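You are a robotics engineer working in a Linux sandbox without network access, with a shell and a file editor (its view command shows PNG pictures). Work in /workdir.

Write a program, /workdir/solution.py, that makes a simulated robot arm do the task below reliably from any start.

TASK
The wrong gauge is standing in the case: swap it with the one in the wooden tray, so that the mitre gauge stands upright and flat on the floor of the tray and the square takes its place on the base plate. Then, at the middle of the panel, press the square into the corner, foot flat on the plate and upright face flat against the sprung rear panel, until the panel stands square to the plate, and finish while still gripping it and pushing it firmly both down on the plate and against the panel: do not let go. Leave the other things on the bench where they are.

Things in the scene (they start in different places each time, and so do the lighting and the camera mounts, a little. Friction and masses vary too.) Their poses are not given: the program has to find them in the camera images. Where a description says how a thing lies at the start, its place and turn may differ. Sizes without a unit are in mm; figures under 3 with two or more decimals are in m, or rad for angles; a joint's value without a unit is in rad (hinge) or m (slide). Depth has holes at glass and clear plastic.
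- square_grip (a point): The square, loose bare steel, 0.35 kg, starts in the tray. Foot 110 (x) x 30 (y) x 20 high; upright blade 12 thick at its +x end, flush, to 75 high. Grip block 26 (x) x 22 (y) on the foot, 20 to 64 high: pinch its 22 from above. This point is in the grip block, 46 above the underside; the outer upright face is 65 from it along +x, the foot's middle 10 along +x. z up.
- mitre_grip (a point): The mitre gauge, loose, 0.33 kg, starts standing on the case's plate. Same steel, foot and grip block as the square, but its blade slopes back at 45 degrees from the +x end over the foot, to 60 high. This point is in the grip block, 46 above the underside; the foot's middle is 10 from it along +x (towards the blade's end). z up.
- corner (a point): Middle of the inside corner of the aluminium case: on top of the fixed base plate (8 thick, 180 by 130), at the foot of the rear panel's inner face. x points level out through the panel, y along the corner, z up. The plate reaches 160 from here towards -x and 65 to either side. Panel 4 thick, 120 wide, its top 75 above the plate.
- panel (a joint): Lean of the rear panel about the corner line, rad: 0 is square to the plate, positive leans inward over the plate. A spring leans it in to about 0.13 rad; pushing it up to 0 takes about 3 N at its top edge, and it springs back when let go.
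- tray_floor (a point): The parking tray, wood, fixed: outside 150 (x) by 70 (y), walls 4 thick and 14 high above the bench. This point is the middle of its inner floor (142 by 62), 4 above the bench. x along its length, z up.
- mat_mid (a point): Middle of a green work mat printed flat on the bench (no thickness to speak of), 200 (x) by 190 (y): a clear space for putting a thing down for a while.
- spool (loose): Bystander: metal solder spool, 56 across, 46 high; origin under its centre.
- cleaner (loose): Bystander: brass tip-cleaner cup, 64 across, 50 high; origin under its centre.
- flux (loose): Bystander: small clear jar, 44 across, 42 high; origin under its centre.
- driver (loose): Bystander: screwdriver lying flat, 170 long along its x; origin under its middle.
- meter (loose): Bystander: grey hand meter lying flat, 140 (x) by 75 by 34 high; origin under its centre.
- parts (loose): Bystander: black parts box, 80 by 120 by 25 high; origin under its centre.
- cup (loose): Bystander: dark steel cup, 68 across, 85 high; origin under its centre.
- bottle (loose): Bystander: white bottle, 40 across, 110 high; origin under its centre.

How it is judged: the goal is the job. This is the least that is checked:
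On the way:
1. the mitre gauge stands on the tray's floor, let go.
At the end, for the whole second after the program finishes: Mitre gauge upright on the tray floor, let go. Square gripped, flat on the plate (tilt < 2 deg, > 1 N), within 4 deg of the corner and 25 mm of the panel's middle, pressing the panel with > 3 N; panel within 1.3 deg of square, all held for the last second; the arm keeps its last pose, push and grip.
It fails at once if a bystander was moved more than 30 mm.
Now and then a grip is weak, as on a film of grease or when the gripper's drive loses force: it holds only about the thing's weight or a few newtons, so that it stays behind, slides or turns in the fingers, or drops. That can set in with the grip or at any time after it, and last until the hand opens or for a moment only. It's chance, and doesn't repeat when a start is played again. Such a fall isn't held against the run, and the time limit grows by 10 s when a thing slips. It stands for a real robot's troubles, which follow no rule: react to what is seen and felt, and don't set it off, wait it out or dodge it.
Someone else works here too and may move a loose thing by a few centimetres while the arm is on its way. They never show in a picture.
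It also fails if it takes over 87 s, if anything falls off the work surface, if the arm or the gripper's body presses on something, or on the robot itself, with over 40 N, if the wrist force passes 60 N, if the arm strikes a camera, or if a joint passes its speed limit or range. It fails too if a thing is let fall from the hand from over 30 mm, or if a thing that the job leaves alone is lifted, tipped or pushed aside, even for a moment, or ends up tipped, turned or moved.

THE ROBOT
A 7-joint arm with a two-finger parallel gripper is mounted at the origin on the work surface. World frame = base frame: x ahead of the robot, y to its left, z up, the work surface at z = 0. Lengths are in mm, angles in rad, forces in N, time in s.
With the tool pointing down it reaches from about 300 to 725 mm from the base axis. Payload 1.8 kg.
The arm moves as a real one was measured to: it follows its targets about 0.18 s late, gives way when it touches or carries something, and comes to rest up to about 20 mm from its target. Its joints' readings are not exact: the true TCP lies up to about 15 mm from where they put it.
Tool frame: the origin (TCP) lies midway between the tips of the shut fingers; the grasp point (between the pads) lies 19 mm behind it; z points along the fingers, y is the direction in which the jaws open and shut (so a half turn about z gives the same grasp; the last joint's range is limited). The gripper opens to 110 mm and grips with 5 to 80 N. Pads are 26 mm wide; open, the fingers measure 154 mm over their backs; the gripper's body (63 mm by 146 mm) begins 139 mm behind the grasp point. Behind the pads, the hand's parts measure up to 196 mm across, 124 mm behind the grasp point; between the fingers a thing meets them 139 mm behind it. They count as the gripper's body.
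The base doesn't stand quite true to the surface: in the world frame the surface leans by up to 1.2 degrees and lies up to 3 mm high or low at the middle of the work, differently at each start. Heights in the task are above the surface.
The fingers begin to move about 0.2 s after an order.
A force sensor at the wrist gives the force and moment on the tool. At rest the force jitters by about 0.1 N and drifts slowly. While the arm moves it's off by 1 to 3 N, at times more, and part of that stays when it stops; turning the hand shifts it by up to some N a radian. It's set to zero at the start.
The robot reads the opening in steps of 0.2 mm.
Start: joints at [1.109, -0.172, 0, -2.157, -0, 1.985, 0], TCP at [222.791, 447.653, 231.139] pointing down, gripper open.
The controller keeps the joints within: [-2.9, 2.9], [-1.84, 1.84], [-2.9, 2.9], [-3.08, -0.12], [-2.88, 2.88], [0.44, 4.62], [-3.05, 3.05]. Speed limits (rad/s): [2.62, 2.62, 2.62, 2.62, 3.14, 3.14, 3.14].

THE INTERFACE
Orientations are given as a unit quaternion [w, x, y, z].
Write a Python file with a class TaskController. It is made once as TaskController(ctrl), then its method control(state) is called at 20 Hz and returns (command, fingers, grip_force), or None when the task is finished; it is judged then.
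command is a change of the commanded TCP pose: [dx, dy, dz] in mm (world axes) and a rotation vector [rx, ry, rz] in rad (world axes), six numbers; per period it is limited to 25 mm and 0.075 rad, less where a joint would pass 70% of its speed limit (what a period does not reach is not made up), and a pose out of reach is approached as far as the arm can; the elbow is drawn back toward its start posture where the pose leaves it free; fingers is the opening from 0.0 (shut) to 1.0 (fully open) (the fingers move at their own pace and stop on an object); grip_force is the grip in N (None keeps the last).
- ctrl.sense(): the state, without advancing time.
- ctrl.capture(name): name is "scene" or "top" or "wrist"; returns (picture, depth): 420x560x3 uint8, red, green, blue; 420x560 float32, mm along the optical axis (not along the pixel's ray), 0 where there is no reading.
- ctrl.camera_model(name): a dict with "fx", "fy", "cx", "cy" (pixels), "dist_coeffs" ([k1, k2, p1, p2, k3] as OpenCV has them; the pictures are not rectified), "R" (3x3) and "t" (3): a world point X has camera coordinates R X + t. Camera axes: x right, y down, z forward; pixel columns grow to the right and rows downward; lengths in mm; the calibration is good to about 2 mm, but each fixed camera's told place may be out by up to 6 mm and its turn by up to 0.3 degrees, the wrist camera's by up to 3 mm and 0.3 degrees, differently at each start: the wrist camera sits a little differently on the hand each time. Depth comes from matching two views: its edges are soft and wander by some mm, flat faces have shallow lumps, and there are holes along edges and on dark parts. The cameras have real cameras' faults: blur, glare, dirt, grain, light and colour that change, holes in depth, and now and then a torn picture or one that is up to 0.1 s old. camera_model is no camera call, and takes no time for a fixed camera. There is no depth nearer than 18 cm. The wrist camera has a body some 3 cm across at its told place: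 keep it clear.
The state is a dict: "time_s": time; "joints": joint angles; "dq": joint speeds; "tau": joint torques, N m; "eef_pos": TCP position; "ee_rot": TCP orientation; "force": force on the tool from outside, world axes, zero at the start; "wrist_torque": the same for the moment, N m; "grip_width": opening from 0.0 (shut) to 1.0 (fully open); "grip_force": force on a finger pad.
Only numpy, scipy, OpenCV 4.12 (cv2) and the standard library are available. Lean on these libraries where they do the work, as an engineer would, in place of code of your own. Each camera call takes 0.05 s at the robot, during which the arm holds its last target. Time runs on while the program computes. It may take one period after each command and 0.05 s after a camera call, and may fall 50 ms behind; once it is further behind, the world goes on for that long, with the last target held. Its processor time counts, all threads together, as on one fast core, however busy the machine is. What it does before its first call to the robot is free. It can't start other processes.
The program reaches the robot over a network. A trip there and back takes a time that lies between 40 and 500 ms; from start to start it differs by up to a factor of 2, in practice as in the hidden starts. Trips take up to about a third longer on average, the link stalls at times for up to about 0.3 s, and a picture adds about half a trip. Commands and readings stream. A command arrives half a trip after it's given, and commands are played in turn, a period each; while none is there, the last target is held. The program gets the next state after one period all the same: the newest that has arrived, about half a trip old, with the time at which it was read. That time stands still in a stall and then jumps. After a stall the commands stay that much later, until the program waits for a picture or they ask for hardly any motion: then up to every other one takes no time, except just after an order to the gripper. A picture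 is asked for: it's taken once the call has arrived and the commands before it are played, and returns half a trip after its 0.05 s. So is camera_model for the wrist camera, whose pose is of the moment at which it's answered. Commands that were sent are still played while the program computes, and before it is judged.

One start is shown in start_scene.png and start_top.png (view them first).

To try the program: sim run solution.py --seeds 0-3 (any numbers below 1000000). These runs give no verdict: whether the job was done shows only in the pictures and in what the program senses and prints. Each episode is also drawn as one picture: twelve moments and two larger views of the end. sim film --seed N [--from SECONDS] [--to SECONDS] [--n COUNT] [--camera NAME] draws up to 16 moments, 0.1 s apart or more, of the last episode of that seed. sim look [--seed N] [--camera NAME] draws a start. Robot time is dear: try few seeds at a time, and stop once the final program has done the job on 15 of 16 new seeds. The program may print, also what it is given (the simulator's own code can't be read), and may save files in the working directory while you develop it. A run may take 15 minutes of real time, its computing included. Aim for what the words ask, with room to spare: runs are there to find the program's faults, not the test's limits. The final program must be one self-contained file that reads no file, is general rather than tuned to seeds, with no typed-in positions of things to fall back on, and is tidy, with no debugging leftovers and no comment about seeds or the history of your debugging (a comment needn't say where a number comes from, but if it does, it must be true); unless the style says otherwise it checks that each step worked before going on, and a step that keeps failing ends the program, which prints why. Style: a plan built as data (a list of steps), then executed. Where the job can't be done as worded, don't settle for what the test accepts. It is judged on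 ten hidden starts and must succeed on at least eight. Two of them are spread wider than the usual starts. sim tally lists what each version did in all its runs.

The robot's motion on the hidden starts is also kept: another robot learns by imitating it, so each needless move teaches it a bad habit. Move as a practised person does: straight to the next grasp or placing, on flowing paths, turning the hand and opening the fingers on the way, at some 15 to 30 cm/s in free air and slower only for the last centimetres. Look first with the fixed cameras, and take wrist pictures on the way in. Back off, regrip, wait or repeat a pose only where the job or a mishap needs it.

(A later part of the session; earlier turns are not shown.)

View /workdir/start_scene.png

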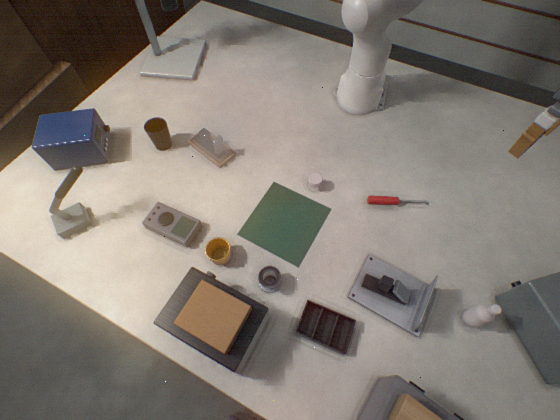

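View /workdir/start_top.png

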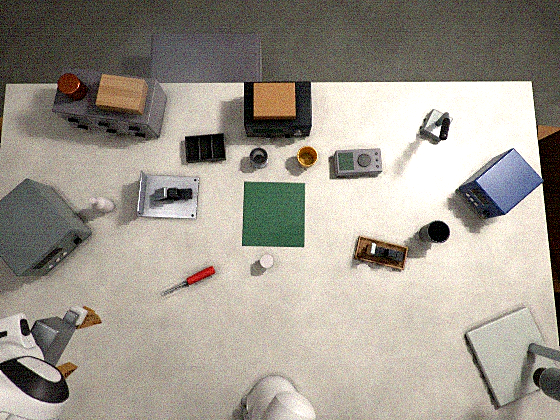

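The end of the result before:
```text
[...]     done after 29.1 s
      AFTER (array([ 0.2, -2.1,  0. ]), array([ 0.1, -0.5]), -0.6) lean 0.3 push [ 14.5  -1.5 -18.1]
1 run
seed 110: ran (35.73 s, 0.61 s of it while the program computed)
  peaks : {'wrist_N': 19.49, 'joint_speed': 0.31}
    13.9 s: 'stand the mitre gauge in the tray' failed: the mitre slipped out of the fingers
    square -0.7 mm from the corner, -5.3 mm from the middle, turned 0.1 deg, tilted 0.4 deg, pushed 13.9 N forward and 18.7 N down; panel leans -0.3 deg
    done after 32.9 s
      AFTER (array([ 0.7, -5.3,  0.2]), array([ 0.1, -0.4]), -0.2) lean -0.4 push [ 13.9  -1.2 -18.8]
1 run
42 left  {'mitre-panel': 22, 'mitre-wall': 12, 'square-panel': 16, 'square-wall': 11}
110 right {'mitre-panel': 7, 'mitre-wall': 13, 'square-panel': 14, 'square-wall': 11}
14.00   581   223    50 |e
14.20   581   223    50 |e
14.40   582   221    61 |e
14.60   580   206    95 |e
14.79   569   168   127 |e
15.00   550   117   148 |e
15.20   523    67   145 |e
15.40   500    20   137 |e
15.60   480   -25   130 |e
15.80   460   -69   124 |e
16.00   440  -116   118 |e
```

```bash
cd /workdir && wc -l solution.py && sim run solution.py --seeds 200-207 2>&1 | sed 's/(forces.*limit)//' | grep -v printed:
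```

```bash
cd /workdir && cat solution.py | head -c 29000
```

```bash
cd /workdir && cat solution.py | tail -c +29001 | head -c 29500
```

```text
1047 solution.py
seed 200: ran (33.7 s, 0.58 s of it while the program computed)
  peaks : {'wrist_N': 22.33, 'joint_speed': 0.35}
    square -0.4 mm from the corner, -2.6 mm from the middle, turned -0.8 deg, tilted 0.2 deg, pushed 15.4 N forward and 18.0 N down; panel leans -0.0 deg
    done after 32.3 s
seed 201: ran (30.25 s, 0.57 s of it while the program computed)
  peaks : {'wrist_N': 18.66, 'joint_speed': 0.31}
    square -0.1 mm from the corner, 1.1 mm from the middle, turned -0.3 deg, tilted 0.4 deg, pushed 14.0 N forward and 16.3 N down; panel leans -0.2 deg
    done after 28.9 s
seed 202: ran (30.17 s, 0.56 s of it while the program computed)
  peaks : {'wrist_N': 19.31, 'joint_speed': 0.29}
    square -0.5 mm from the corner, -2.5 mm from the middle, turned -0.2 deg, tilted 0.2 deg, pushed 13.7 N forward and 17.2 N down; panel leans -0.1 deg
    done after 28.8 s
seed 203: ran (31.61 s, 0.58 s of it while the program computed)
  peaks : {'wrist_N': 19.69, 'joint_speed': 0.35}
    square 0.5 mm from the corner, -1.7 mm from the middle, turned -0.5 deg, tilted 0.1 deg, pushed 14.0 N forward and 17.6 N down; panel leans 0.2 deg
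    done after 30.3 s
seed 204: ran (30.04 s, 0.58 s of it while the program computed)
  peaks : {'wrist_N': 19.77, 'joint_speed': 0.29}
    square -0.3 mm from the corner, -0.9 mm from the middle, turned -0.4 deg, tilted 0.2 deg, pushed 14.9 N forward and 16.4 N down; panel leans -0.2 deg
    done after 28.7 s
seed 205: ran (31.34 s, 0.57 s of it while the program computed)
  peaks : {'wrist_N': 19.41, 'joint_speed': 0.38}
    square 0.1 mm from the corner, 1.6 mm from the middle, turned -0.4 deg, tilted 0.3 deg, pushed 14.5 N forward and 16.5 N down; panel leans -0.0 deg
    done after 30.0 s
seed 206: ran (32.62 s, 0.57 s of it while the program computed)
  peaks : {'wrist_N': 23.98, 'joint_speed': 0.33}
    square -0.5 mm from the corner, -4.5 mm from the middle, turned -0.8 deg, tilted 0.4 deg, pushed 15.7 N forward and 20.3 N down; panel leans -0.1 deg
    done after 31.2 s
seed 207: ran (29.29 s, 0.55 s of it while the program computed)
  peaks : {'wrist_N': 19.58, 'joint_speed': 0.29}
    square -0.2 mm from the corner, -0.3 mm from the middle, turned -0.2 deg, tilted 0.0 deg, pushed 14.4 N forward and 17.3 N down; panel leans -0.0 deg
    done after 27.9 s
seed 200 drawn, picture: /workdir/pics/film_86_200.png
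seed 201 drawn, picture: /workdir/pics/film_86_201.png
seed 202 drawn, picture: /workdir/pics/film_86_202.png
seed 203 drawn, picture: /workdir/pics/film_86_203.png
seed 204 drawn, picture: /workdir/pics/film_86_204.png
seed 205 drawn, picture: /workdir/pics/film_86_205.png
seed 206 drawn, picture: /workdir/pics/film_86_206.png
seed 207 drawn, picture: /workdir/pics/film_86_207.png
8 run
```

```text
"""Swap the mitre gauge in the case for the square in the tray, then press the square into the corner.

The job is the list PLAN at the end of this file. Things are found by matching box models to depth
pictures: first in the two fixed cameras, then in the wrist camera on the way in to each grasp and
placing. Poses are 4x4 matrices, lengths mm, angles rad, forces N.
"""
from collections import Counter, deque, namedtuple

import cv2
import numpy as np
from scipy.ndimage import gaussian_filter1d
from scipy.spatial import ConvexHull
from scipy.spatial.transform import Rotation

cv2.setNumThreads(1)


class StepFailed(Exception):
    """A step's check did not pass; the message says why."""


class Blocked(StepFailed):
    """The hand or its load met something on the way."""


class Lost(StepFailed):
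    """Repeated looks have not found a gauge standing, so trying again is of no use."""


# ---------------------------------------------------------------- geometry

def frame(pos=(0, 0, 0), rotvec=(0, 0, 0)):
    pose = np.eye(4)
    pose[:3, :3] = cv2.Rodrigues(np.array(rotvec, float))[0]
    pose[:3, 3] = pos
    return pose


def flat_frame(x, y, yaw, z=0.0):
    return frame((x, y, z), (0, 0, yaw))


def apply(pose, points):
    return np.asarray(points) @ pose[:3, :3].T + pose[:3, 3]


def inv(pose):
    return np.linalg.inv(pose)


def yaw_of(pose):
    return np.arctan2(pose[1, 0], pose[0, 0])


def tilt_of(pose):
    return np.arccos(np.clip(pose[2, 2], -1, 1))


def wrap(angle):
    return (angle + np.pi) % (2 * np.pi) - np.pi


def laid_on(bench, pose, height=None):
    """The pose made level with the bench, at its own or at the given height above it."""
    local = inv(bench) @ pose
    return bench @ flat_frame(*local[:2, 3], yaw_of(local), local[2, 3] if height is None else height)


# ---------------------------------------------------------------- the things, as sets of boxes

Box = namedtuple("Box", "pose half")
SIGNS = np.array([[x, y, z] for x in (-1, 1) for y in (-1, 1) for z in (-1, 1)])


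def box(x, y, z, base=np.eye(4)):
    low, high = np.array([x, y, z], float).T
    return Box(base @ frame((low + high) / 2), (high - low) / 2)


def corners(boxes):
    return np.vstack([apply(b.pose, SIGNS * b.half) for b in boxes])


def cast(boxes, pose, origins, directions):
    """Distance along each ray (3xN, in units of its direction) to the boxes; inf for a miss."""
    nearest = np.full(directions.shape[1], np.inf, np.float32)
    for b in boxes:
        local = inv(pose @ b.pose).astype(np.float32)
        start = local[:3, :3] @ origins + local[:3, 3:]
        per_mm = 1 / (local[:3, :3] @ directions + np.float32(1e-7))
        middle, spread = -start * per_mm, np.abs(per_mm) * b.half.astype(np.float32)[:, None]
        enter, leave = (middle - spread).max(0), (middle + spread).min(0)
        np.minimum(nearest, np.where(enter < leave, enter, np.float32(np.inf)), out=nearest)
    return nearest


def top_heights(boxes, pose, x, y):
    """Height of the boxes' upper surface over the places x, y; -inf beside them."""
    origins = np.array([x.ravel(), y.ravel(), np.full(x.size, 200)], np.float32)
    down = np.tile(np.float32([[0], [0], [-1]]), x.size)
    return (200 - cast(boxes, pose, origins, down)).reshape(x.shape)


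# A gauge's origin is on its underside, below the grip block; the tray's and the case's are on the
# bench, below the middle of the tray's floor and below the corner.
TRAY_FLOOR, PLATE_TOP, PANEL_LEAN = 4.0, 8.0, 0.13
FACE_X, FOOT_MID_X, BLOCK_WIDTH = 65.0, 10.0, 22.0
FOOT = box((-45, 65), (-15, 15), (0, 20))
BLOCK = box((-13, 13), (-11, 11), (20, 64))
PLATE = box((-160, 20), (-65, 65), (0, PLATE_TOP))
PANEL = box((0, 4), (-60, 60), (0, 75))
HINGE = frame((0, 0, PLATE_TOP))
SHAPES = {
    "square": [FOOT, BLOCK, box((53, 65), (-15, 15), (20, 75))],
    "mitre": [FOOT, BLOCK, box((-12, 0), (-15, 15), (0, 56.6), frame((65, 0, 20), (0, -np.pi / 4, 0)))],
    "tray": [box((-75, 75), (-35, 35), (0, TRAY_FLOOR)),
             box((-75, 75), (-35, -31), (0, 14)), box((-75, 75), (31, 35), (0, 14)),
             box((-75, -71), (-35, 35), (0, 14)), box((71, 75), (-35, 35), (0, 14))],
    "case": [PLATE, Box(HINGE @ frame(rotvec=(0, -PANEL_LEAN, 0)) @ PANEL.pose, PANEL.half)],
}
UPRIGHT_CASE = [PLATE, Box(HINGE @ PANEL.pose, PANEL.half)]
GAUGES, FIXTURES = ("square", "mitre"), ("tray", "case")
# Heights above the bench at which each thing has a telling outline.
OUTLINE_LEVELS = {"square": (16, 42), "mitre": (16, 30, 48), "tray": (8,), "case": (4, 35)}


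# ---------------------------------------------------------------- seeing

CELL = 4.0
GRID_X, GRID_Y = np.mgrid[160:840:CELL, -680:680:CELL]
SEARCH_YAWS = np.radians(np.arange(0, 360, 10))
MOVE_ON_BENCH, MOVE_FREELY, MOVE_IN_JAWS, MOVE_ON_HINGE = [0, 1, 5], [0, 1, 2, 3, 4, 5], [0, 1, 2, 4], [4]


def blur(image, sigma):
    return cv2.GaussianBlur(image.astype(np.float32), (0, 0), sigma)


def grow(mask, cells):
    return cv2.dilate(mask.astype(np.uint8), np.ones((2 * cells + 1,) * 2, np.uint8)) > 0


class Camera:
    def __init__(self, model):
        self.matrix = np.array([[model["fx"], 0, model["cx"]], [0, model["fy"], model["cy"]], [0, 0, 1]])
        self.distortion = np.asarray(model["dist_coeffs"], float)
        pixels = np.dstack(np.meshgrid(np.arange(560.0), np.arange(420.0))).astype(np.float32)
        xy = cv2.undistortPoints(pixels.reshape(-1, 1, 2), self.matrix, self.distortion)
        self.rays = np.dstack([xy.reshape(420, 560, 2), np.ones((420, 560), np.float32)])
        to_camera = np.eye(4)
        to_camera[:3, :3], to_camera[:3, 3] = model["R"], model["t"]
        self.pose = inv(to_camera)

    def project(self, points):
        """Pixels of points given in camera coordinates."""
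        pixels, _ = cv2.projectPoints(points, np.zeros(3), np.zeros(3), self.matrix, self.distortion)
        return np.clip(pixels.reshape(-1, 2), -2000, 2000)


class View:
    """One depth picture, the bench plane seen in it and a map of heights above that plane."""

    def __init__(self, camera, pose, picture, depth, stride=1):
        self.camera, self.pose, self.picture, self.depth = camera, pose, picture, depth
        sampled = depth[::stride, ::stride]
        points = apply(pose, camera.rays[::stride, ::stride][sampled > 0] * sampled[sampled > 0, None])
        points = points[(points[:, 0] > GRID_X.min()) & (points[:, 0] < GRID_X.max())
                        & (np.abs(points[:, 1]) < GRID_Y.max())]
        self.bench = self._fit_bench(points[::5])
        local = apply(inv(self.bench), points)
        cells = np.rint((local[:, :2] - (GRID_X.min(), GRID_Y.min())) / CELL).astype(int)
        cells = np.clip(cells, 0, np.array(GRID_X.shape) - 1)
        self.heights = np.full(GRID_X.shape, -np.inf)
        np.maximum.at(self.heights, tuple(cells.T), local[:, 2])
        self.heights[self.heights < -20] = np.nan

    @staticmethod
    def _fit_bench(points):
        points = points[np.abs(points[:, 2]) < 45]
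        if len(points) < 500:
            raise StepFailed("the bench is not visible in the picture")
        design = np.c_[points[:, :2], np.ones(len(points))]
        plane = np.array([0, 0, np.percentile(points[:, 2], 40)])
        for tolerance in (15, 8, 5, 4, 3, 3):
            near = np.abs(points[:, 2] - design @ plane) < tolerance
            plane = np.linalg.lstsq(design[near], points[near, 2], rcond=None)[0]
        return frame((0, 0, plane[2]), (plane[1], -plane[0], 0))

    def without_load(self, boxes, pose):
        """The same wrist view with a held thing, and the gap between the fingers behind it, blanked."""
        pixels = self.camera.project(apply(inv(self.pose) @ pose, corners(boxes)))
        outline = cv2.convexHull(np.vstack([pixels, pixels + (0, 420)]).astype(np.int32))
        load = cv2.fillConvexPoly(np.zeros(self.depth.shape, np.uint8), outline, 1)
        return View(self.camera, self.pose, self.picture, np.where(grow(load, 8), 0, self.depth), stride=2)

    def fit(self, boxes, pose, free, others=(), softness=(4, 3, 2, 1.5, 1.5, 1.5), stride=1):
        """Refine a pose until the boxes' rendered depth matches the picture.

        free lists the motions allowed (x, y, z, then turns, in the thing's axes); others are
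        (boxes, pose) of things close by. Returns the pose, and the share of the thing's visible
        pixels that agree with it.
        """
        to_camera = inv(self.pose)
        pose = to_camera @ pose
        pixels = self.camera.project(apply(pose, corners(boxes)))
        low = np.clip(pixels.min(0) - 16, 0, (560, 420)).astype(int)
        high = np.clip(pixels.max(0) + 16, 0, (560, 420)).astype(int)
        window = np.s_[low[1]:high[1]:stride, low[0]:high[0]:stride]
        seen, rays = self.depth[window], self.camera.rays[window]
        valid = seen > 0
        if valid.sum() < 100 or min(seen.shape) < 8:
            return self.pose @ pose, 0.0
        directions, eye = np.ascontiguousarray(rays.reshape(-1, 3).T), np.zeros((3, 1), np.float32)
        bench = to_camera @ self.bench
        behind = (bench[:3, 2] @ bench[:3, 3] / (bench[:3, 2] @ directions)).astype(np.float32)
        for other_boxes, other_pose in others:
            behind = np.minimum(behind, cast(other_boxes, to_camera @ other_pose, eye, directions))
        behind = behind.reshape(seen.shape)
        focal = self.camera.matrix[0, 0] / stride
        agreement = 0.0
        for sigma in np.array(softness) / stride:
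            own = cast(boxes, pose, eye, directions).reshape(seen.shape)
            covered = own < behind
            hidden, border = behind < own - 3, int(2 * sigma + 1)
            use = valid & grow(covered, border) & ~grow(hidden & np.isfinite(own), border)
            if (use & covered).sum() < 40:
                return self.pose @ pose, 0.0
            rendered = np.minimum(own, behind)
            model = blur(rendered, sigma)
            error = blur(np.where(valid, seen - blur(rendered, 1.3 / stride), 0), sigma)[use] \
                / blur(valid, sigma)[use]
            slope_v, slope_u = (g[use] for g in np.gradient(model))
            ray, depth = rays[use], model[use]
            # How a pixel's depth changes with the motion of the surface point that it shows.
            gain = np.c_[-slope_u, -slope_v, slope_u * ray[:, 0] + slope_v * ray[:, 1]] * (focal / depth)[:, None]
            gain[:, 2] += blur(covered, sigma)[use]
            gain = gain @ pose[:3, :3]
            jacobian = np.c_[gain, np.cross(apply(inv(pose), ray * depth[:, None]), gain)][:, free]
            scale = sigma * (stride + np.hypot(slope_u, slope_v))
            weighted = jacobian / (scale ** 2 + error ** 2)[:, None]
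            damping = np.diag(np.array([1, 1, 1, 2500, 2500, 2500])[free])
            step = np.zeros(6)
            step[free] = np.linalg.solve(weighted.T @ jacobian + damping, weighted.T @ error)
            pose = pose @ frame(step[:3], step[3:])
            agreement = np.mean((np.abs(error) < 1.5 * scale)[covered[use]])
        return self.pose @ pose, agreement


class Finder:
    """Searches height maps for the outlines of a thing, over place and turn."""

    def __init__(self, boxes, levels):
        reach = CELL * np.ceil((np.linalg.norm(corners(boxes)[:, :2], axis=1).max() + 20) / CELL)
        x, y = np.mgrid[-reach:reach + 1:CELL, -reach:reach + 1:CELL]
        self.levels, self.reach, self.kernels = levels, reach, []
        for yaw in SEARCH_YAWS:
            heights = top_heights(boxes, flat_frame(0, 0, yaw), x, y)
            insides = [heights > level for level in levels]
            rings = [grow(inside, 5) & ~grow(inside, 1) for inside in insides]
            self.kernels.append([(inside / inside.sum() - ring / ring.sum()).astype(np.float32)
                                 for inside, ring in zip(insides, rings)])

    def search(self, views, allowed, count=1, yaw=0.0, spread=np.pi):
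        """The best (score, pose) pairs with the origin in the allowed cells; 1 is a perfect score."""
        turns = np.flatnonzero(np.abs(wrap(SEARCH_YAWS - yaw)) <= spread)
        yaws = SEARCH_YAWS[turns]
        window = np.ix_(*(grow(allowed, int(self.reach / CELL)).any(axis) for axis in (1, 0)))
        above = [np.mean([np.nan_to_num(np.clip((view.heights[window] - level) / max(3, level / 4), -1, 1))
                          for view in views], axis=0).astype(np.float32) for level in self.levels]
        scores = np.array([sum(cv2.filter2D(image, -1, kernel, borderType=cv2.BORDER_CONSTANT)
                               for image, kernel in zip(above, self.kernels[turn])) for turn in turns])
        scores = np.where(allowed[window], scores / (2 * len(self.levels)), -1)
        found = []
        for _ in range(count):
            turn, row, column = np.unravel_index(scores.argmax(), scores.shape)
            pose = flat_frame(GRID_X[window][row, column], GRID_Y[window][row, column], yaws[turn])
            found.append((scores.max(), views[0].bench @ pose))
            scores[np.abs(wrap(yaws - yaws[turn])) < np.pi / 4] = -1
        return found


def cells_in(pose, x_range, half_width):
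    """The map cells inside a rectangle given in the pose's axes."""
    dx, dy = GRID_X - pose[0, 3], GRID_Y - pose[1, 3]
    along, across = dx * pose[0, 0] + dy * pose[1, 0], dx * pose[0, 1] + dy * pose[1, 1]
    return (along > x_range[0]) & (along < x_range[1]) & (np.abs(across) < half_width)


def cells_near(pose, radius):
    return np.hypot(GRID_X - pose[0, 3], GRID_Y - pose[1, 3]) < radius


def hide_hand(depth, camera, mount, opening):
    """The wrist camera's depth with the fingers, the gripper's body and their soft edges blanked."""
    hand = np.zeros(depth.shape, np.uint8)
    for side in (-1, 1):
        outline = [(x, side * (opening / 2 + y), z) for z, half, thick in ((-1, 13, 4), (120, 17, 60))
                   for x in (-half, half) for y in (0, thick)]
        pixels = camera.project(apply(inv(mount), outline))
        cv2.fillConvexPoly(hand, cv2.convexHull(pixels.astype(np.int32)), 1)
    hand[380:] = 1
    hand = grow(hand, 5)
    if opening < 30:
        points = apply(mount, camera.rays[hand] * depth[hand, None])
        hand[hand] = (np.abs(points[:, 1]) > 8) | (points[:, 2] < -20)
    return np.where(hand, 0, depth)


def clutter_in(views):
    """Heights of what stands on the bench in all the views, without specks or the arm overhead."""
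    maps = [cv2.dilate(np.nan_to_num(view.heights, nan=-100), np.ones((3, 3))) for view in views]
    heights = np.nan_to_num(np.fmin.reduce([np.where(m > -100, m, np.nan) for m in maps]))
    solid = (heights > 11) & (heights < 140)
    return heights * (solid & (blur(solid, 2) > 0.35))


def find_mat(views):
    """The map cells covered by the green mat."""
    green = np.zeros(GRID_X.shape, bool)
    for view in views:
        ground = apply(inv(view.pose) @ view.bench, np.dstack([GRID_X, GRID_Y, 0 * GRID_X]))
        pixels = ground / ground[..., 2:] @ view.camera.matrix.T
        colour = cv2.remap(blur(view.picture, 1.5), pixels[..., :2].astype(np.float32), None, cv2.INTER_LINEAR)
        bench_colour = np.median(colour[np.abs(view.heights) < 5], axis=0)
        r, g, b = np.moveaxis((colour + 3) / (bench_colour + 3), -1, 0)
        green |= (g > 1.15 * r) & (g > 0.95 * b) & ~(view.heights > 10)
    green = cv2.morphologyEx(green.astype(np.uint8), cv2.MORPH_OPEN, np.ones((5, 5)))
    _, labels, stats, _ = cv2.connectedComponentsWithStats(green)
    areas = stats[1:, cv2.CC_STAT_AREA] * CELL ** 2
    if not len(areas) or areas.max() < 12000:
        raise StepFailed("the mat was not found")
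    return labels == 1 + areas.argmax()


def distance_to(cells):
    return CELL * cv2.distanceTransform((~cells).astype(np.uint8), cv2.DIST_L2, 5)


# ---------------------------------------------------------------- moving
# The hand's frame sits at the TCP with z pointing up the fingers. For paths, its pose is written as
# six coordinates: position, tilt about world x and y, and a yaw that follows the last joint's turn.

PERIOD = 0.05
STROKE, GRIP_FORCE, HARDEST_GRIP = 110.0, 50.0, 80.0
LAST_JOINT_RANGE = 2.9
TOOL_FLIP = frame(rotvec=(np.pi, 0, 0))
COORD_MM = np.array([1, 1, 1, 250, 250, 250])       # path length per unit of each coordinate
OFFSET_LIMIT = np.array([35, 35, 35, 0.1, 0.1, 0.06])
LAGS = np.linspace(0.26, 0.40, 8)                   # from giving a command to reading its result, s
CRUISE, APPROACH, SLIDE, CREEP, TOUCH = 260.0, 140.0, 45.0, 40.0, 22.0      # speeds, mm/s
ACCELERATION = 650.0


def to_pose(coords):
    return frame(coords[:3], (coords[3], coords[4], 0)) @ flat_frame(0, 0, coords[5])


def to_coords(pose):
    tilt = np.cross((0, 0, 1), pose[:3, 2]) / np.sinc(tilt_of(pose) / np.pi)
    azimuth = np.arctan2(pose[1, 3], pose[0, 3])
    return np.r_[pose[:3, 3], tilt[:2], azimuth + wrap(yaw_of(frame(rotvec=-tilt) @ pose) - azimuth)]


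def last_joint(pose):
    return wrap(np.arctan2(pose[1, 3], pose[0, 3]) - yaw_of(pose))


def raised(coords, height):
    return coords + (0, 0, height, 0, 0, 0)


def interpolate(at, knots, rows):
    return np.array([np.interp(at, knots, column) for column in np.transpose(rows)]).T


def timed_path(waypoints, start_speed, speed, end_speed, rounding, slow_length=0):
    """Coordinates for each period along the waypoints, with rounded corners and limited acceleration."""
    waypoints = np.array(waypoints) * COORD_MM
    along = np.r_[0, np.cumsum(np.linalg.norm(np.diff(waypoints, axis=0), axis=1) + 1e-3)]
    samples = np.linspace(0, along[-1], max(int(along[-1]), 8))
    path = interpolate(samples, along, waypoints)
    sigma = min(rounding, len(samples) / 4)
    pad = int(4 * sigma) + 1
    path = np.pad(path, ((pad, pad), (0, 0)), "reflect", reflect_type="odd")
    path = gaussian_filter1d(path, sigma, axis=0)[pad:-pad]
    lengths = np.linalg.norm(np.diff(path, axis=0), axis=1) + 1e-6
    along = np.r_[0, np.cumsum(lengths)]
    bend = np.linalg.norm(np.gradient(np.gradient(path, along, axis=0), along, axis=0), axis=1)
    squared = np.minimum(speed ** 2, 1.5 * ACCELERATION / (bend + 1e-6))
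    squared[along > along[-1] - slow_length] = CREEP ** 2
    squared[[0, -1]] = start_speed ** 2, end_speed ** 2
    ramp = 2 * ACCELERATION * along
    squared = np.minimum(np.minimum.accumulate(squared - ramp) + ramp,
                         np.minimum.accumulate((squared + ramp)[::-1])[::-1] - ramp)
    speeds = np.sqrt(np.maximum(squared, 0)) + 1e-3
    times = np.r_[0, np.cumsum(2 * lengths / (speeds[1:] + speeds[:-1]))]
    ticks = np.linspace(0, times[-1], int(times[-1] / PERIOD) + 2)[1:]
    return interpolate(ticks, times, path) / COORD_MM


class Arm:
    """Streams targets to the robot, adding an offset that makes up for the arm's sag and friction."""

    def __init__(self, state):
        self.forces, self.pad_forces = deque(maxlen=6), deque(maxlen=2)
        self.trail, self.sent = deque(maxlen=4), deque(maxlen=20)
        self.read(state)
        self.target, self.offset, self.velocity = self.coords.copy(), np.zeros(6), np.zeros(6)
        self.commanded, self.lift_boost = self.pose, 0.0
        self.opening, self.grip = STROKE, GRIP_FORCE
        self.corrected = np.ones(6)     # which coordinates the offset is being learnt for
        self.watch = None               # a check made after every period

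    def read(self, state):
        self.time, self.width = state["time_s"], state["grip_width"] * STROKE
        turn = Rotation.from_quat(np.roll(state["ee_rot"], -1)).as_rotvec()
        self.pose = frame(state["eef_pos"], turn) @ TOOL_FLIP
        self.coords = to_coords(self.pose)
        self.fresh = not self.trail or self.time > self.trail[-1][0]
        if self.fresh:
            self.trail.append((self.time, self.coords))
            self.forces.append(np.array(state["force"]))
            self.pad_forces.append(state["grip_force"])

    def force(self, samples=2):
        return np.mean(list(self.forces)[-samples:], axis=0)

    def motion(self):
        """The hand's measured velocity in mm/s."""
        (then, before), (now, after) = self.trail[0], self.trail[-1]
        return (after - before)[:3] / max(now - then, PERIOD)

    def calm(self):
        """Whether the hand is close to its target and slow enough for a picture."""
        motion, behind = self.motion(), np.linalg.norm((self.coords - self.target) * COORD_MM)
        return self.fresh and behind < 28 and np.linalg.norm(motion[:2]) < 30 and -85 < motion[2] < 25

    def pose_before(self, seconds):
        return to_pose(interpolate(self.time - seconds, *zip(*self.trail)))

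    def _update_offset(self):
        """Learn from how far the hand is from the delayed command that it matches best."""
        if not self.fresh or len(self.sent) < 8:
            return
        errors = interpolate(self.time - LAGS, *zip(*self.sent)) - self.coords - self.offset
        error = errors[np.linalg.norm(errors * COORD_MM, axis=1).argmin()]
        trust = 1 / (1 + (np.linalg.norm(self.motion()) / 100) ** 2)
        self.offset += 0.3 * trust * self.corrected * np.clip(error, -8 / COORD_MM, 8 / COORD_MM)
        self.offset = np.clip(self.offset, -OFFSET_LIMIT, OFFSET_LIMIT)

    def step(self, target):
        """Send one period's command."""
        self._update_offset()
        self.velocity, self.target = (target - self.target) / PERIOD, np.array(target)
        self.sent.append((self.time, self.target + self.offset))
        # Friction makes the arm late on the way up, so rising targets get a head start.
        self.lift_boost += 0.5 * (9 * np.clip(self.velocity[2] / 60 - 0.5, 0, 1) - self.lift_boost)
        pose = to_pose(raised(self.target + self.offset, self.lift_boost))
        turn = cv2.Rodrigues(pose[:3, :3] @ self.commanded[:3, :3].T)[0].ravel()
        command = np.r_[pose[:3, 3] - self.commanded[:3, 3], turn]
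        self.commanded = pose
        yield command, self.opening / STROKE, self.grip
        if self.watch:
            self.watch()

    def follow(self, waypoints, speed, end_speed=0.0, rounding=8, slow_length=0):
        start_speed = min(np.linalg.norm(self.velocity[:3]), CREEP)
        for coords in timed_path([self.target, *waypoints], start_speed, speed, end_speed, rounding, slow_length):
            yield from self.step(coords)

    def glide(self, velocity, seconds, until=lambda: False):
        """Move the target at a steady velocity; returns whether the condition came true in time."""
        for _ in range(int(round(seconds / PERIOD))):
            if until():
                return True
            yield from self.step(self.target + np.r_[velocity, 0, 0, 0] * PERIOD)
        return until()

    def hold(self, seconds, until=lambda: False):
        return (yield from self.glide(np.zeros(3), seconds, until))

    def back_off(self):
        """Take the push off at once by bringing the target back to just above the hand."""
        for coords in np.linspace(self.target, raised(self.coords, 12), 7)[1:]:
            yield from self.step(coords)

    def brake(self):
        while np.linalg.norm(self.velocity * COORD_MM) > 50:
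            yield from self.step(self.target + 0.55 * self.velocity * PERIOD)


# ---------------------------------------------------------------- the job

OPENING = 76.0
GRASP = frame((0, 0, 32))           # the hand in a gauge's axes: fingertips well clear of the foot
ABOVE_GRASP = (0, 0, 92)            # from where a gauge is looked at on the way in
PAD_CENTRE = frame((0, 0, 19))
HALF_TURN = flat_frame(0, 0, np.pi)
CLEARANCE = 30.0                    # height kept above things that are passed over
CLUTTER_TOP = 90.0                  # above this the fingers may open fully
STAND_OFF = 27.0                    # the square comes down this far from the corner, clear of the leaning panel
PUSH = np.array([15.0, 0, -18.0])   # the final push, in the case's axes
PICTURE_AGE = 0.06                  # how much older a picture is than the state read after it, s
GOOD_FIT = 0.8                      # least share of pixels that must agree with a model


class Job:
    """What is known of the bench, and the actions that the plan's steps are made of."""

    def __init__(self, ctrl, finders):
        self.ctrl, self.finders = ctrl, finders
        self.arm = Arm(ctrl.sense())
        self.cameras = {name: Camera(ctrl.camera_model(name)) for name in ("top", "scene", "wrist")}
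        self.mount = inv(self.arm.pose) @ self.cameras["wrist"].pose
        self.poses, self.sightings = {}, {name: [] for name in FIXTURES}
        self.bench = self.mat = self.spot = None
        self.clutter = np.zeros(GRID_X.shape)
        self.held = self.in_hand = None     # the gripped gauge's name, and its pose in the hand's frame
        self.free_force = None              # the wrist's reading with the gauge hanging free
        self.contact = None                 # the hand's coordinates and offset, while the held gauge stands

    # -- looking

    def wrist_view(self):
        picture, depth = self.ctrl.capture("wrist")
        self.arm.read(self.ctrl.sense())
        camera, hand = self.cameras["wrist"], self.arm.pose_before(PICTURE_AGE)
        depth = hide_hand(depth, camera, self.mount, max(self.arm.width, BLOCK_WIDTH))
        view = View(camera, hand @ self.mount, picture, depth, stride=2)
        # The joints misread the hand's tilt, which shifts whatever is seen far below the fingers.
        drop = (inv(view.bench) @ hand)[2, 3] - GRASP[2, 3]
        shift = frame((view.bench[:3, 2] - self.bench[:3, 2]) * drop)
        view.pose, view.bench = shift @ view.pose, shift @ view.bench
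        return view

    def look(self, sees):
        """A wrist view, and whether sees(view) was satisfied; one spoilt picture is taken again."""
        for _ in range(2):
            view = self.wrist_view()
            if sees(view):
                return view, True
        return view, False

    def hand_in(self, view):
        return view.pose @ inv(self.mount)

    def around(self, view, name):
        """The other known things nearby, as a background for fitting the named one."""
        others = []
        for other, pose in self.poses.items():
            if other == self.held:
                pose = self.hand_in(view) @ self.in_hand
            elif other in FIXTURES:
                pose = laid_on(view.bench, pose, 0)
            if other != name and np.linalg.norm((pose - view.pose)[:2, 3]) < 280:
                others.append((SHAPES[other], pose))
        return others

    def sight_gauge(self, view, name):
        """Find a free gauge in a wrist view, first where it should be; returns whether it was found."""
        guess, others = self.poses[name], self.around(view, name)
        for radius, spread, count in ((60, 0.6, 1), (170, np.pi, 3)):
            found = self.finders[name].search([view], cells_near(guess, radius), count, yaw_of(guess), spread)
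            fits = [view.fit(SHAPES[name], pose @ frame((0, 0, 4)), MOVE_FREELY, others)
                    for score, pose in found if score > 0.25]
            pose, agreement = max(fits, key=lambda fit: fit[1], default=(guess, 0))
            if agreement > GOOD_FIT:
                flat = tilt_of(inv(view.bench) @ pose) < 0.05
                self.poses[name] = laid_on(view.bench, pose) if flat else pose
                return True
        return False

    def sight_fixture(self, view, name):
        """Refine the tray's or the case's pose, as the median of its sightings in wrist views."""
        seen, pose = self.sightings[name], self.poses[name]
        if not seen:
            pose = self.finders[name].search([view], cells_near(pose, 45), 1, yaw_of(pose), 0.55)[0][1]
        pose, agreement = view.fit(SHAPES[name], laid_on(view.bench, pose, 0), MOVE_ON_BENCH,
                                   self.around(view, name), stride=2)
        if agreement > GOOD_FIT:
            seen.append(to_coords(pose))
        median = to_pose(np.median(seen, axis=0)) if seen else self.poses[name]
        self.poses[name] = median @ frame((0, 0, -(inv(view.bench) @ median)[2, 3]))

    def sight_held(self, view, others=None):
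        """Measure how the gauge sits between the fingers; returns whether it was seen there."""
        hand, best = self.hand_in(view), (self.in_hand, 0.0)
        others = others or self.around(view, self.held)
        for sink, turn in ((0, 0), (10, 0), (0, 0.2), (10, 0.3), (20, 0.15), (5, 0.5), (20, 0.55), (0, -0.25)):
            slip = PAD_CENTRE @ frame((0, 0, -sink), (0, turn, 0)) @ inv(PAD_CENTRE)
            start = slip @ self.in_hand if self.in_hand[0, 0] > 0 else HALF_TURN @ slip @ HALF_TURN @ self.in_hand
            pose, agreement = view.fit(SHAPES[self.held], hand @ start, MOVE_IN_JAWS, others,
                                       softness=(6, 4, 3, 2, 2, 2, 2, 2))
            best = max(best, (inv(hand) @ pose, agreement), key=lambd
```

```text
a fit: fit[1])
            if agreement > 0.9:
                break
        if best[1] > GOOD_FIT:
            self.in_hand = best[0]
        return best[1] > GOOD_FIT

    def sight_spot(self, view):
        """Level the parking spot by a wrist view, and choose it anew if something has come near it."""
        below = view.without_load(SHAPES[self.held], self.hand_in(view) @ self.in_hand)
        clutter = clutter_in([below]) * ~self.fixture_cells(22)
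        if clutter[cells_in(self.spot, (-60, 80), 45)].any():
            self.clutter = np.maximum(self.clutter, clutter)
            self.spot = self.parking_spot()
        self.spot = laid_on(view.bench, self.spot, 0)

    def fixture_under(self, pose):
        for name, x_range, half_width in (("tray", (-80, 80), 40), ("case", (-185, 20), 80)):
            x, y, _ = (inv(self.poses[name]) @ pose)[:3, 3]
            if x_range[0] < x < x_range[1] and abs(y) < half_width:
                return name
        return None

    def fixture_cells(self, margin):
        return (cells_in(self.poses["case"], (-160 - margin, 20 + margin), 65 + margin)
                | cells_in(self.poses["tray"], (-75 - margin, 75 + margin), 35 + margin))

    # -- planning

    def obstacles(self):
        """Points (x, y, height above the bench) on everything that a path has to clear."""
        heights = cv2.dilate(self.clutter, np.ones((7, 7)))
        for name in self.poses.keys() - {self.held}:
            for part in SHAPES[name]:
                outline = apply(self.poses[name], corners([part]))[:, 1::-1] - (GRID_Y.min(), GRID_X.min())
                covered = cv2.fillConvexPoly(np.zeros(heights.shape, np.uint8),
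                                             cv2.convexHull(np.rint(outline / CELL).astype(np.int32)), 1)
                top = corners([part])[:, 2].max() + (PLATE_TOP if name in GAUGES else 0)
                heights = np.maximum(heights, covered * top)
        return np.c_[GRID_X[heights > 0], GRID_Y[heights > 0], heights[heights > 0]]

    def route(self, goal):
        """Waypoints of the lowest arch that takes the hand and its load over everything on the way."""
        start, lead = self.arm.target, []
        low, high = np.array([-13, -70, 0]), np.array([13, 70, 0])
        if self.held:
            load = apply(self.in_hand, corners(SHAPES[self.held]))
            low, high = load.min(0) - (0, 25, 0), load.max(0) + (0, 25, 0)
            low[2] = min(apply(frame(rotvec=(*pose[3:5], 0)) @ flat_frame(0, 0, pose[5]), load)[:, 2].min()
                         for pose in (start, goal))
            x, y, z = apply(inv(self.poses["case"]) @ to_pose(start), load).T
            if np.abs(y).min() < 65 and z.min() < 70 and -22 < x.max() < 10:
                # Draw it out from under the leaning panel before lifting.
                start = start + np.r_[self.poses["case"][:3, :3] @ (-22 - x.max(), 0, 12), 0, 0, 0]
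                lead = [start]
        span = np.linalg.norm(((goal - start) * COORD_MM)[[0, 1, 3, 4, 5]])
        shares = np.linspace(0, 1, int(span / 8) + 2)
        line = start + shares[:, None] * (goal - start)
        points = self.obstacles()
        dx, dy = points[:, 0] - line[:, :1], points[:, 1] - line[:, 1:2]
        cos, sin = np.cos(line[:, 5:]), np.sin(line[:, 5:])
        along, across = cos * dx + sin * dy, cos * dy - sin * dx
        # Keep a margin at both ends of the load, but not from what is left behind at the start.
        margins = [20, np.minimum(20, 4 + shares[:, None] * span / 2)]
        front, back = margins if (goal - start)[:2] @ (cos[0, 0], sin[0, 0]) > 0 else margins[::-1]
        under = (along > low[0] - back) & (along < high[0] + front) & (across > low[1]) & (across < high[1])
        ground = apply(self.bench, line[:, :3] * (1, 1, 0))[:, 2] - low[2]
        line[:, 2] = ground + (under * points[:, 2]).max(axis=1) + CLEARANCE
        line[0, 2] = max(line[0, 2], start[2], ground[0] + 52)
        line[-1, 2] = max(line[-1, 2], goal[2] + min(18, span / 4))
        hull = ConvexHull(np.c_[np.r_[shares, 0, 1], np.r_[line[:, 2], -1e3, -1e3]]).vertices
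        return [*lead, *line[np.sort(hull[hull < len(shares)])], goal]

    def parking_spot(self):
        """A pose on the mat with room for the square and the fingers, clear of the mitre gauge's way."""
        yaw = yaw_of(self.poses["square"])
        rows, columns = np.nonzero(self.mat)

        def least_distance(cells, offsets):
            shifts = np.rint(apply(flat_frame(0, 0, yaw), offsets)[:, :2] / CELL).astype(int)
            distances = np.pad(distance_to(cells), 20)
            return np.min([distances[rows + 20 + i, columns + 20 + j] for i, j in shifts], axis=0)

        foot = [(x, y, 0) for x in (-45, -15, 10, 35, 65) for y in (-15, 15)]
        room = least_distance((self.clutter > 0) | self.fixture_cells(0), foot + [(0, -40, 0), (0, 40, 0)])
        places = np.c_[GRID_X[self.mat], GRID_Y[self.mat]]
        start, end = self.poses["mitre"][:2, 3], self.poses["tray"][:2, 3]
        normal = np.array([start[1] - end[1], end[0] - start[0]]) / np.linalg.norm(end - start)
        merit = (6 * np.minimum(room, 40) + 4 * np.minimum(least_distance(~self.mat, foot), 16)
                 + 1.5 * np.minimum(np.abs((places - start) @ normal), 80)
                 - 0.5 * np.linalg.norm(places - places.mean(0), axis=1))
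        if room[merit.argmax()] < 10:
            raise StepFailed("there is no room on the mat")
        return self.bench @ flat_frame(*places[merit.argmax()], yaw)

    def opening_at(self, pose):
        """The widest opening that keeps the fingers off the clutter beside a gauge."""
        for opening in (OPENING, 64, 54):
            if not (self.clutter[cells_in(pose, (-30, 30), opening / 2 + 30)] > 25).any():
                return opening
        return 46

    def destination(self, place):
        """The pose that a gauge is to take at the named place."""
        if place == "case":
            return self.poses["case"] @ frame((-FACE_X - STAND_OFF, 0, PLATE_TOP))
        middle = self.spot @ frame((FOOT_MID_X, 0, 0)) if place == "mat" else \
            self.poses["tray"] @ frame((0, 0, TRAY_FLOOR))
        return min((middle @ turn @ frame((-FOOT_MID_X, 0, 0)) for turn in (np.eye(4), HALF_TURN)),
                   key=lambda pose: self.turning_cost(pose @ inv(self.in_hand)))

    def turning_cost(self, hand):
        return abs(to_coords(hand)[5] - self.arm.target[5]) + 10 * (abs(last_joint(hand)) > LAST_JOINT_RANGE)

    def grasp_for(self, name, place):
        """Of the two equal grasps, the one that needs least turning and suits the last joint throughout."""
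        def cost(grasp):
            later = last_joint(self.destination(place) @ grasp) if place == "case" else 0
            return self.turning_cost(self.poses[name] @ grasp) + 10 * (abs(later) > LAST_JOINT_RANGE)
        return min((GRASP, GRASP @ HALF_TURN), key=cost)

    # -- moving and feeling

    def watch(self, force_limit):
        """From now on, fail if the grip gives way or the hand meets more than this force."""
        arm, reference = self.arm, self.arm.force(4)

        def check():
            if self.contact and arm.target[2] > self.contact[0][2] + 25:
                self.contact = None
            if self.held and arm.width < BLOCK_WIDTH - 8:
                name, self.held = self.held, None
                self.poses[name] = laid_on(self.bench, arm.pose_before(0.15) @ self.in_hand, 0)
                raise StepFailed(f"the {name} slipped out of the fingers")
            if self.held and max(arm.pad_forces) < 0.6 * GRIP_FORCE:
                if self.contact:
                    raise StepFailed("the grip has gone weak")
                arm.grip = HARDEST_GRIP
            if np.linalg.norm(arm.force() - reference) > force_limit:
                raise Blocked("the hand ran into something")
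        arm.watch = check

    def travel(self, goal):
        """Go to a pose over whatever is in the way, and sink on through it until calm enough to look."""
        arm = self.arm
        for coords in timed_path([arm.target, *self.route(goal)], 0, CRUISE, CREEP, rounding=18):
            if not self.held and arm.coords[2] > CLUTTER_TOP:
                arm.opening = OPENING
            yield from arm.step(coords)
        if not (yield from arm.glide((0, 0, -CREEP), 0.4, arm.calm)):
            yield from arm.hold(1.0, arm.calm)

    def push(self):
        """The force that the hand puts on its surroundings, in the case's axes."""
        return (self.free_force - self.arm.force()) @ self.poses["case"][:3, :3]

    def press_with(self, force, until):
        """Steer the target towards this push; returns whether the condition came true in time."""
        for _ in range(int(5 / PERIOD)):
            shortfall = force - self.push()
            if until(shortfall):
                return True
            velocity = self.poses["case"][:3, :3] @ np.clip(2.8 * shortfall, -30, 30) * self.arm.fresh
            # The wrist yields to a sideways push, so it is turned against it in step.
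            self.arm.offset[3:5] += 0.002 * PERIOD * np.array([velocity[1], -velocity[0]])
            yield from self.arm.glide(velocity, PERIOD)
        return False

    def let_go(self):
        """Open the fingers while taking the push off the gauge."""
        arm = self.arm
        self.poses[self.held] = laid_on(self.bench, arm.pose @ self.in_hand)
        self.held, self.contact, arm.watch, arm.opening = None, None, None, self.opening_at(arm.pose)
        yield from arm.glide((0, 0, TOUCH), 0.25)
        yield from arm.hold(0.8, lambda: arm.width > BLOCK_WIDTH + 2)
        arm.corrected[:] = 1

    # -- the plan's actions

    def survey(self):
        """Find the case, both gauges, the mat and the clutter with the fixed cameras."""
        views = [View(self.cameras[name], self.cameras[name].pose, *self.ctrl.capture(name))
                 for name in ("top", "scene")]
        self.bench = frame(np.mean([view.bench[:3, 3] for view in views], axis=0),
                           np.mean([to_coords(view.bench)[3:] * (1, 1, 0) for view in views], axis=0))
        radius = np.hypot(GRID_X, GRID_Y)
        reach = (radius > 280) & (radius < 800) & (GRID_X > 240) & (GRID_X < 760) & (np.abs(GRID_Y) < 560)

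        def find(name, allowed):
            score, pose = self.finders[name].search(views, allowed)[0]
            if score < 0.4:
                raise StepFailed(f"the {name} was not found")
            self.poses[name] = laid_on(self.bench, pose, 0)
            return pose

        case = find("case", reach)
        find("mitre", cells_in(case, (-185, -40), 80))
        square = find("square", reach & ~cells_in(case, (-190, 50), 90))
        self.poses["tray"] = laid_on(self.bench, square @ frame((FOOT_MID_X, 0, 0)), 0)
        self.mat = find_mat(views)
        self.clutter = clutter_in(views) * ~self.fixture_cells(16)
        self.spot = self.parking_spot()
        yield from ()   # an action like the others, but without motion

    def approach(self, name, place):
        """Come in above a gauge and find it there; if it is hidden or far off, look again."""
        arm = self.arm
        arm.grip = GRIP_FORCE
        self.watch(14)

        def within_reach():
            away = inv(self.poses[name] @ self.grasp_for(name, place)) @ arm.pose
            x, y, z = np.abs(away[:3, 3])
            if z < 50:
                return x < 35 and y < arm.width / 2 - 20 and abs(yaw_of(away)) < 0.3
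            return np.hypot(x, y) < 60 and z < 125 and abs(yaw_of(away)) < 0.7

        vantages = [ABOVE_GRASP, (-80, 0, 135), (-40, 60, 150)]
        vantage = None if within_reach() and arm.calm() else vantages.pop(0)
        for _ in range(5):
            if vantage:
                hand = laid_on(self.bench, self.poses[name], 0) @ self.grasp_for(name, place)
                yield from self.travel(to_coords(hand @ frame(vantage)))
            view, seen = self.look(lambda view: self.sight_gauge(view, name))
            if seen and within_reach():
                return view
            if not seen and not vantages:
                break
            vantage = ABOVE_GRASP if seen else vantages.pop(0)
        raise Lost(f"no upright {name} was seen from any side: it has fallen over or gone")

    def pick(self, name, place):
        """Grasp a gauge by its grip block, in the way that suits the place it is to go to."""
        arm = self.arm
        view = yield from self.approach(name, place)
        grasp, fixture = self.grasp_for(name, place), self.fixture_under(self.poses[name])
        goal = to_coords(self.poses[name] @ grasp)
        above = to_coords(self.poses[name] @ frame((0, 0, np.clip(arm.target[2] - goal[2] - 8, 0, 55))) @ grasp)
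        arm.opening = self.opening_at(self.poses[name])
        self.watch(9)
        yield from arm.follow([above, goal], APPROACH, rounding=12, slow_length=12)
        yield from arm.hold(0.9, lambda: np.abs((arm.coords - goal)[:3] + 0.2 * arm.motion()).max() < 3)
        arm.watch, arm.opening = None, 0.0
        yield from arm.hold(0.15)
        # The fingers' closing time is used to place the tray or case that the gauge stands in.
        if fixture:
            self.sight_fixture(view, fixture)
        arm.corrected[:] = 0
        yield from arm.hold(1.2, lambda: arm.width < BLOCK_WIDTH + 1)
        self.held, self.contact = name, (arm.coords, arm.offset.copy())
        self.in_hand = flat_frame(0, 0, -yaw_of(grasp))
        self.in_hand[:3, 3] = (inv(arm.pose) @ self.poses[name])[:3, 3] * (1, 0, 1)
        view, seen = self.look(self.sight_held)
        if not BLOCK_WIDTH - 6 < arm.width < BLOCK_WIDTH + 2:
            raise StepFailed(f"the fingers did not close on the {name}'s grip block")
        if not seen or not self.well_seated():
            raise StepFailed(f"the {name} is not seated between the fingers")
        if fixture:
            self.sight_fixture(view, fixture)
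        arm.corrected[:] = 1

    def well_seated(self):
        """Whether the held gauge sits in the fingers about as it should."""
        x, _, z = self.in_hand[:3, 3]
        return abs(x) < 10 and abs(z + GRASP[2, 3]) < 10 and tilt_of(self.in_hand) < 0.1

    def set_down(self, name, place):
        """Carry the held gauge to a place and stand it there, still gripped."""
        arm = self.arm
        if not self.contact:
            self.look(self.sight_held)
        self.watch(16)
        goal = to_coords(self.destination(place) @ inv(self.in_hand))
        hover, aside = 42, np.zeros(6)
        if place == "case":
            # Come down on a slant, and after crossing the panel stay above it until the hand has settled.
            aside[:3] = -10 * self.poses["case"][:3, 0]
            if (inv(self.poses["case"]) @ arm.pose)[0, 3] > -FACE_X:
                hover = 96
        if place == "case" and np.linalg.norm((goal - arm.coords) * COORD_MM) < 45:
            # Regripped on the plate: a small lift is enough.
            yield from arm.follow([raised(arm.target + 0.3 * (goal - arm.target), 15), raised(goal, 27)], APPROACH)
            yield from arm.hold(1.0, arm.calm)
        else:
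            yield from self.travel(raised(goal + aside, hover))
        view, seen = self.look(self.sight_held)
        if place == "mat":
            self.sight_spot(view)
        else:
            self.sight_fixture(view, place)
            if not self.sightings[place]:
                raise StepFailed(f"the {place} is not to be seen from the wrist")
        goal = to_coords(self.destination(place) @ inv(self.in_hand))
        height, hanging = arm.target[2] - goal[2], np.median([force[2] for force in arm.forces])
        self.watch(12)
        # A gauge that could not be seen may hang lower than thought, so it is felt down from higher up.
        margin = 6 if seen else 25
        descent = [raised(goal + aside * (height > 30), max(height - 8, margin + 12)), raised(goal, margin)]
        yield from arm.follow(descent, APPROACH, TOUCH, slow_length=6)
        arm.corrected[2] = 0
        yield from arm.glide((0, 0, -TOUCH), 0.25)
        self.free_force, free_offset = np.r_[arm.force(4)[:2], hanging], arm.offset.copy()
        touched = yield from arm.glide((0, 0, -TOUCH), (margin + 22) / TOUCH,
                                       lambda: arm.force(3)[2] - hanging > 2.2 and arm.motion()[2] > -15)
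        if seen and arm.coords[2] - goal[2] > 8 and self.sight_held(self.wrist_view()):
            if (inv(self.destination(place)) @ arm.pose @ self.in_hand)[2, 3] > 8:
                raise StepFailed(f"the {name} came down on top of something")
        arm.corrected[:2] = 0
        self.contact = (arm.coords, free_offset)
        if not touched:
            raise StepFailed(f"the {name} was not felt to touch down")

    def release(self, name, place):
        """Open the fingers and see that the gauge stands where it should."""
        yield from self.let_go()
        view, seen = self.look(lambda view: self.sight_gauge(view, name))
        if not seen:
            raise StepFailed(f"the {name} is not to be seen after letting go")
        standing = inv(view.bench) @ self.poses[name]
        if tilt_of(standing) > 0.05 or standing[2, 3] > TRAY_FLOOR + 4:
            raise StepFailed(f"the {name} does not stand flat")
        if place == "tray":
            foot = apply(inv(self.poses["tray"]) @ self.poses[name], corners([FOOT]))
            if (np.abs(foot[:, :2]) > (74, 34)).any():
                raise StepFailed(f"the {name} is not inside the tray")

    def press(self):
        """Slide the square into the corner, then build up the push on the panel and on the plate."""
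        arm, case = self.arm, self.poses["case"]
        if not self.well_seated():
            raise StepFailed("the square has shifted in the fingers")
        self.watch(35)
        usual_checks = arm.watch

        def gap():
            return -apply(inv(case) @ arm.pose @ self.in_hand, (FACE_X, 0, 0))[0]

        def check():
            usual_checks()
            if gap() < -7 or (arm.coords - self.contact[0])[:3] @ case[:3, 2] < -6:
                raise StepFailed("the fingers slid on the square")

        def in_corner(shortfall):
            return shortfall[0] < 4.5 and gap() < 6 and np.linalg.norm(arm.motion()) < 4

        arm.watch = check
        yield from arm.glide(SLIDE * case[:3, 0], (gap() + 10) / SLIDE, lambda: self.push()[0] > 9)
        # The push down stays light until the corner is reached, or the plate's friction would take the rest.
        if not (yield from self.press_with(PUSH * (1, 1, 0.35), in_corner)):
            raise StepFailed("the square did not reach the corner")
        if not (yield from self.press_with(PUSH, lambda shortfall: np.abs(shortfall).max() < 2.5)):
            raise StepFailed("the push did not build up")

    def sight_corner(self, view):
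        """The square's pose in the corner's axes (None if it is not seen), and the panel's lean."""
        square = (SHAPES["square"], self.hand_in(view) @ self.in_hand)
        case = laid_on(view.bench, self.poses["case"], 0)
        case, _ = view.fit(UPRIGHT_CASE, case, MOVE_ON_BENCH, [square], stride=2)
        case, _ = view.fit([PLATE], case, MOVE_ON_BENCH, [square, ([PANEL], case @ HINGE)], softness=(2, 1.5, 1.5))
        panel, _ = view.fit([PANEL], case @ HINGE, MOVE_ON_HINGE, [square, ([PLATE], case)])
        seen = self.sight_held(view, [([PLATE], case), ([PANEL], panel)])
        return inv(case @ HINGE) @ self.hand_in(view) @ self.in_hand if seen else None, -(inv(case) @ panel)[0, 2]

    def confirm(self):
        """See that the square lies flat in the corner, levelling it if need be, and feel that the push holds."""
        arm, report = self.arm, "the square is not to be seen in the fingers"
        for leeway in (1.0, 1.0, 1.25, 1.25):
            square, lean = self.sight_corner(self.wrist_view())
            yield from arm.hold(0.15)
            if square is None:
                continue
            x, side, _ = apply(square, (FACE_X, 0, 0))
            turn, tilt, lean = np.degrees([yaw_of(square), tilt_of(square), lean])
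            pitch = np.degrees(-square[2, 0])
            forward, _, up = self.push()
            report = (f"square {-x:.1f} mm from the corner, {side:.1f} mm from the middle, turned {turn:.1f} deg, "
                      f"tilted {tilt:.1f} deg, pushed {forward:.1f} N forward and {-up:.1f} N down; "
                      f"panel leans {lean:.1f} deg")
            if x < -3 or abs(side) > 18 or abs(turn) > 3.2 or not self.well_seated():
                break
            if max(abs(pitch) / 0.8, tilt / 1.2, abs(lean) / 1.0) < leeway and min(forward, -up) > 10:
                print(report)
                return
            level = laid_on(np.eye(4), square) @ inv(square)
            axes, started = self.poses["case"][:3, :3], arm.time
            arm.target[3:5] = arm.coords[3:5] + (axes @ Rotation.from_matrix(level[:3, :3]).as_rotvec())[:2]
            yield from self.press_with(PUSH, lambda shortfall: np.abs(shortfall).max() < 2.5 and (
                np.linalg.norm((arm.coords - arm.target)[3:5]) < 0.006 or arm.time > started + 2.5))
        raise StepFailed(report)

    def recover(self, failure):
        """After a failed step: stop, and let go of a gauge that is standing; one in the air stays gripped."""
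        arm = self.arm
        arm.watch = None
        yield from arm.back_off() if isinstance(failure, Blocked) and not self.contact else arm.brake()
        if self.held and self.contact:
            touched, free_offset = self.contact
            arm.target, arm.offset = arm.target + arm.offset - free_offset, free_offset
            arm.corrected[:] = 0
            yield from arm.follow([raised(touched, -4)], APPROACH / 2)
            yield from arm.hold(0.2)
            yield from self.let_go()
        self.contact, arm.corrected[:] = None, 1
        if not self.held:
            arm.opening = self.opening_at(arm.pose)
        yield from arm.hold(0.8, lambda: arm.calm() and (self.held or arm.width > arm.opening - 6))


# After a failed step the plan goes back to the last pick, or to the last set_down if the gauge is still held.
Step = namedtuple("Step", "name action arguments")
PLAN = [
    Step("survey the bench", Job.survey, ()),
    Step("take the square from the tray", Job.pick, ("square", "mat")),
    Step("stand the square on the mat", Job.set_down, ("square", "mat")),
    Step("leave the square on the mat", Job.release, ("square", "mat")),
    Step("take the mitre gauge from the case", Job.pick, ("mitre", "tray")),
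    Step("stand the mitre gauge in the tray", Job.set_down, ("mitre", "tray")),
    Step("leave the mitre gauge in the tray", Job.release, ("mitre", "tray")),
    Step("take the square from the mat", Job.pick, ("square", "case")),
    Step("stand the square on the plate", Job.set_down, ("square", "case")),
    Step("press the square into the corner", Job.press, ()),
    Step("confirm the press", Job.confirm, ()),
]
ATTEMPTS = 4


class TaskController:
    def __init__(self, ctrl):
        finders = {name: Finder(SHAPES[name], OUTLINE_LEVELS[name]) for name in SHAPES}
        self.job = Job(ctrl, finders)
        self.commands = self.execute(PLAN)

    def control(self, state):
        self.job.arm.read(state)
        return next(self.commands, None)

    def execute(self, plan):
        failures = Counter()
        index = 0
        while index < len(plan):
            step = plan[index]
            try:
                yield from step.action(self.job, *step.arguments)
                index += 1
            except StepFailed as failure:
                failures[step.name] += 1
                print(f"{self.job.arm.time:.1f} s: '{step.name}' failed: {failure}")
                if failures[step.name] == ATTEMPTS or isinstance(failure, Lost):
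                    print(f"giving up at '{step.name}'")
                    return
                yield from self.job.recover(failure)
                resume = Job.set_down if self.job.held else Job.pick
                index = max((i for i in range(index + 1) if plan[i].action is resume), default=0)
        print(f"done after {self.job.arm.time:.1f} s")
```

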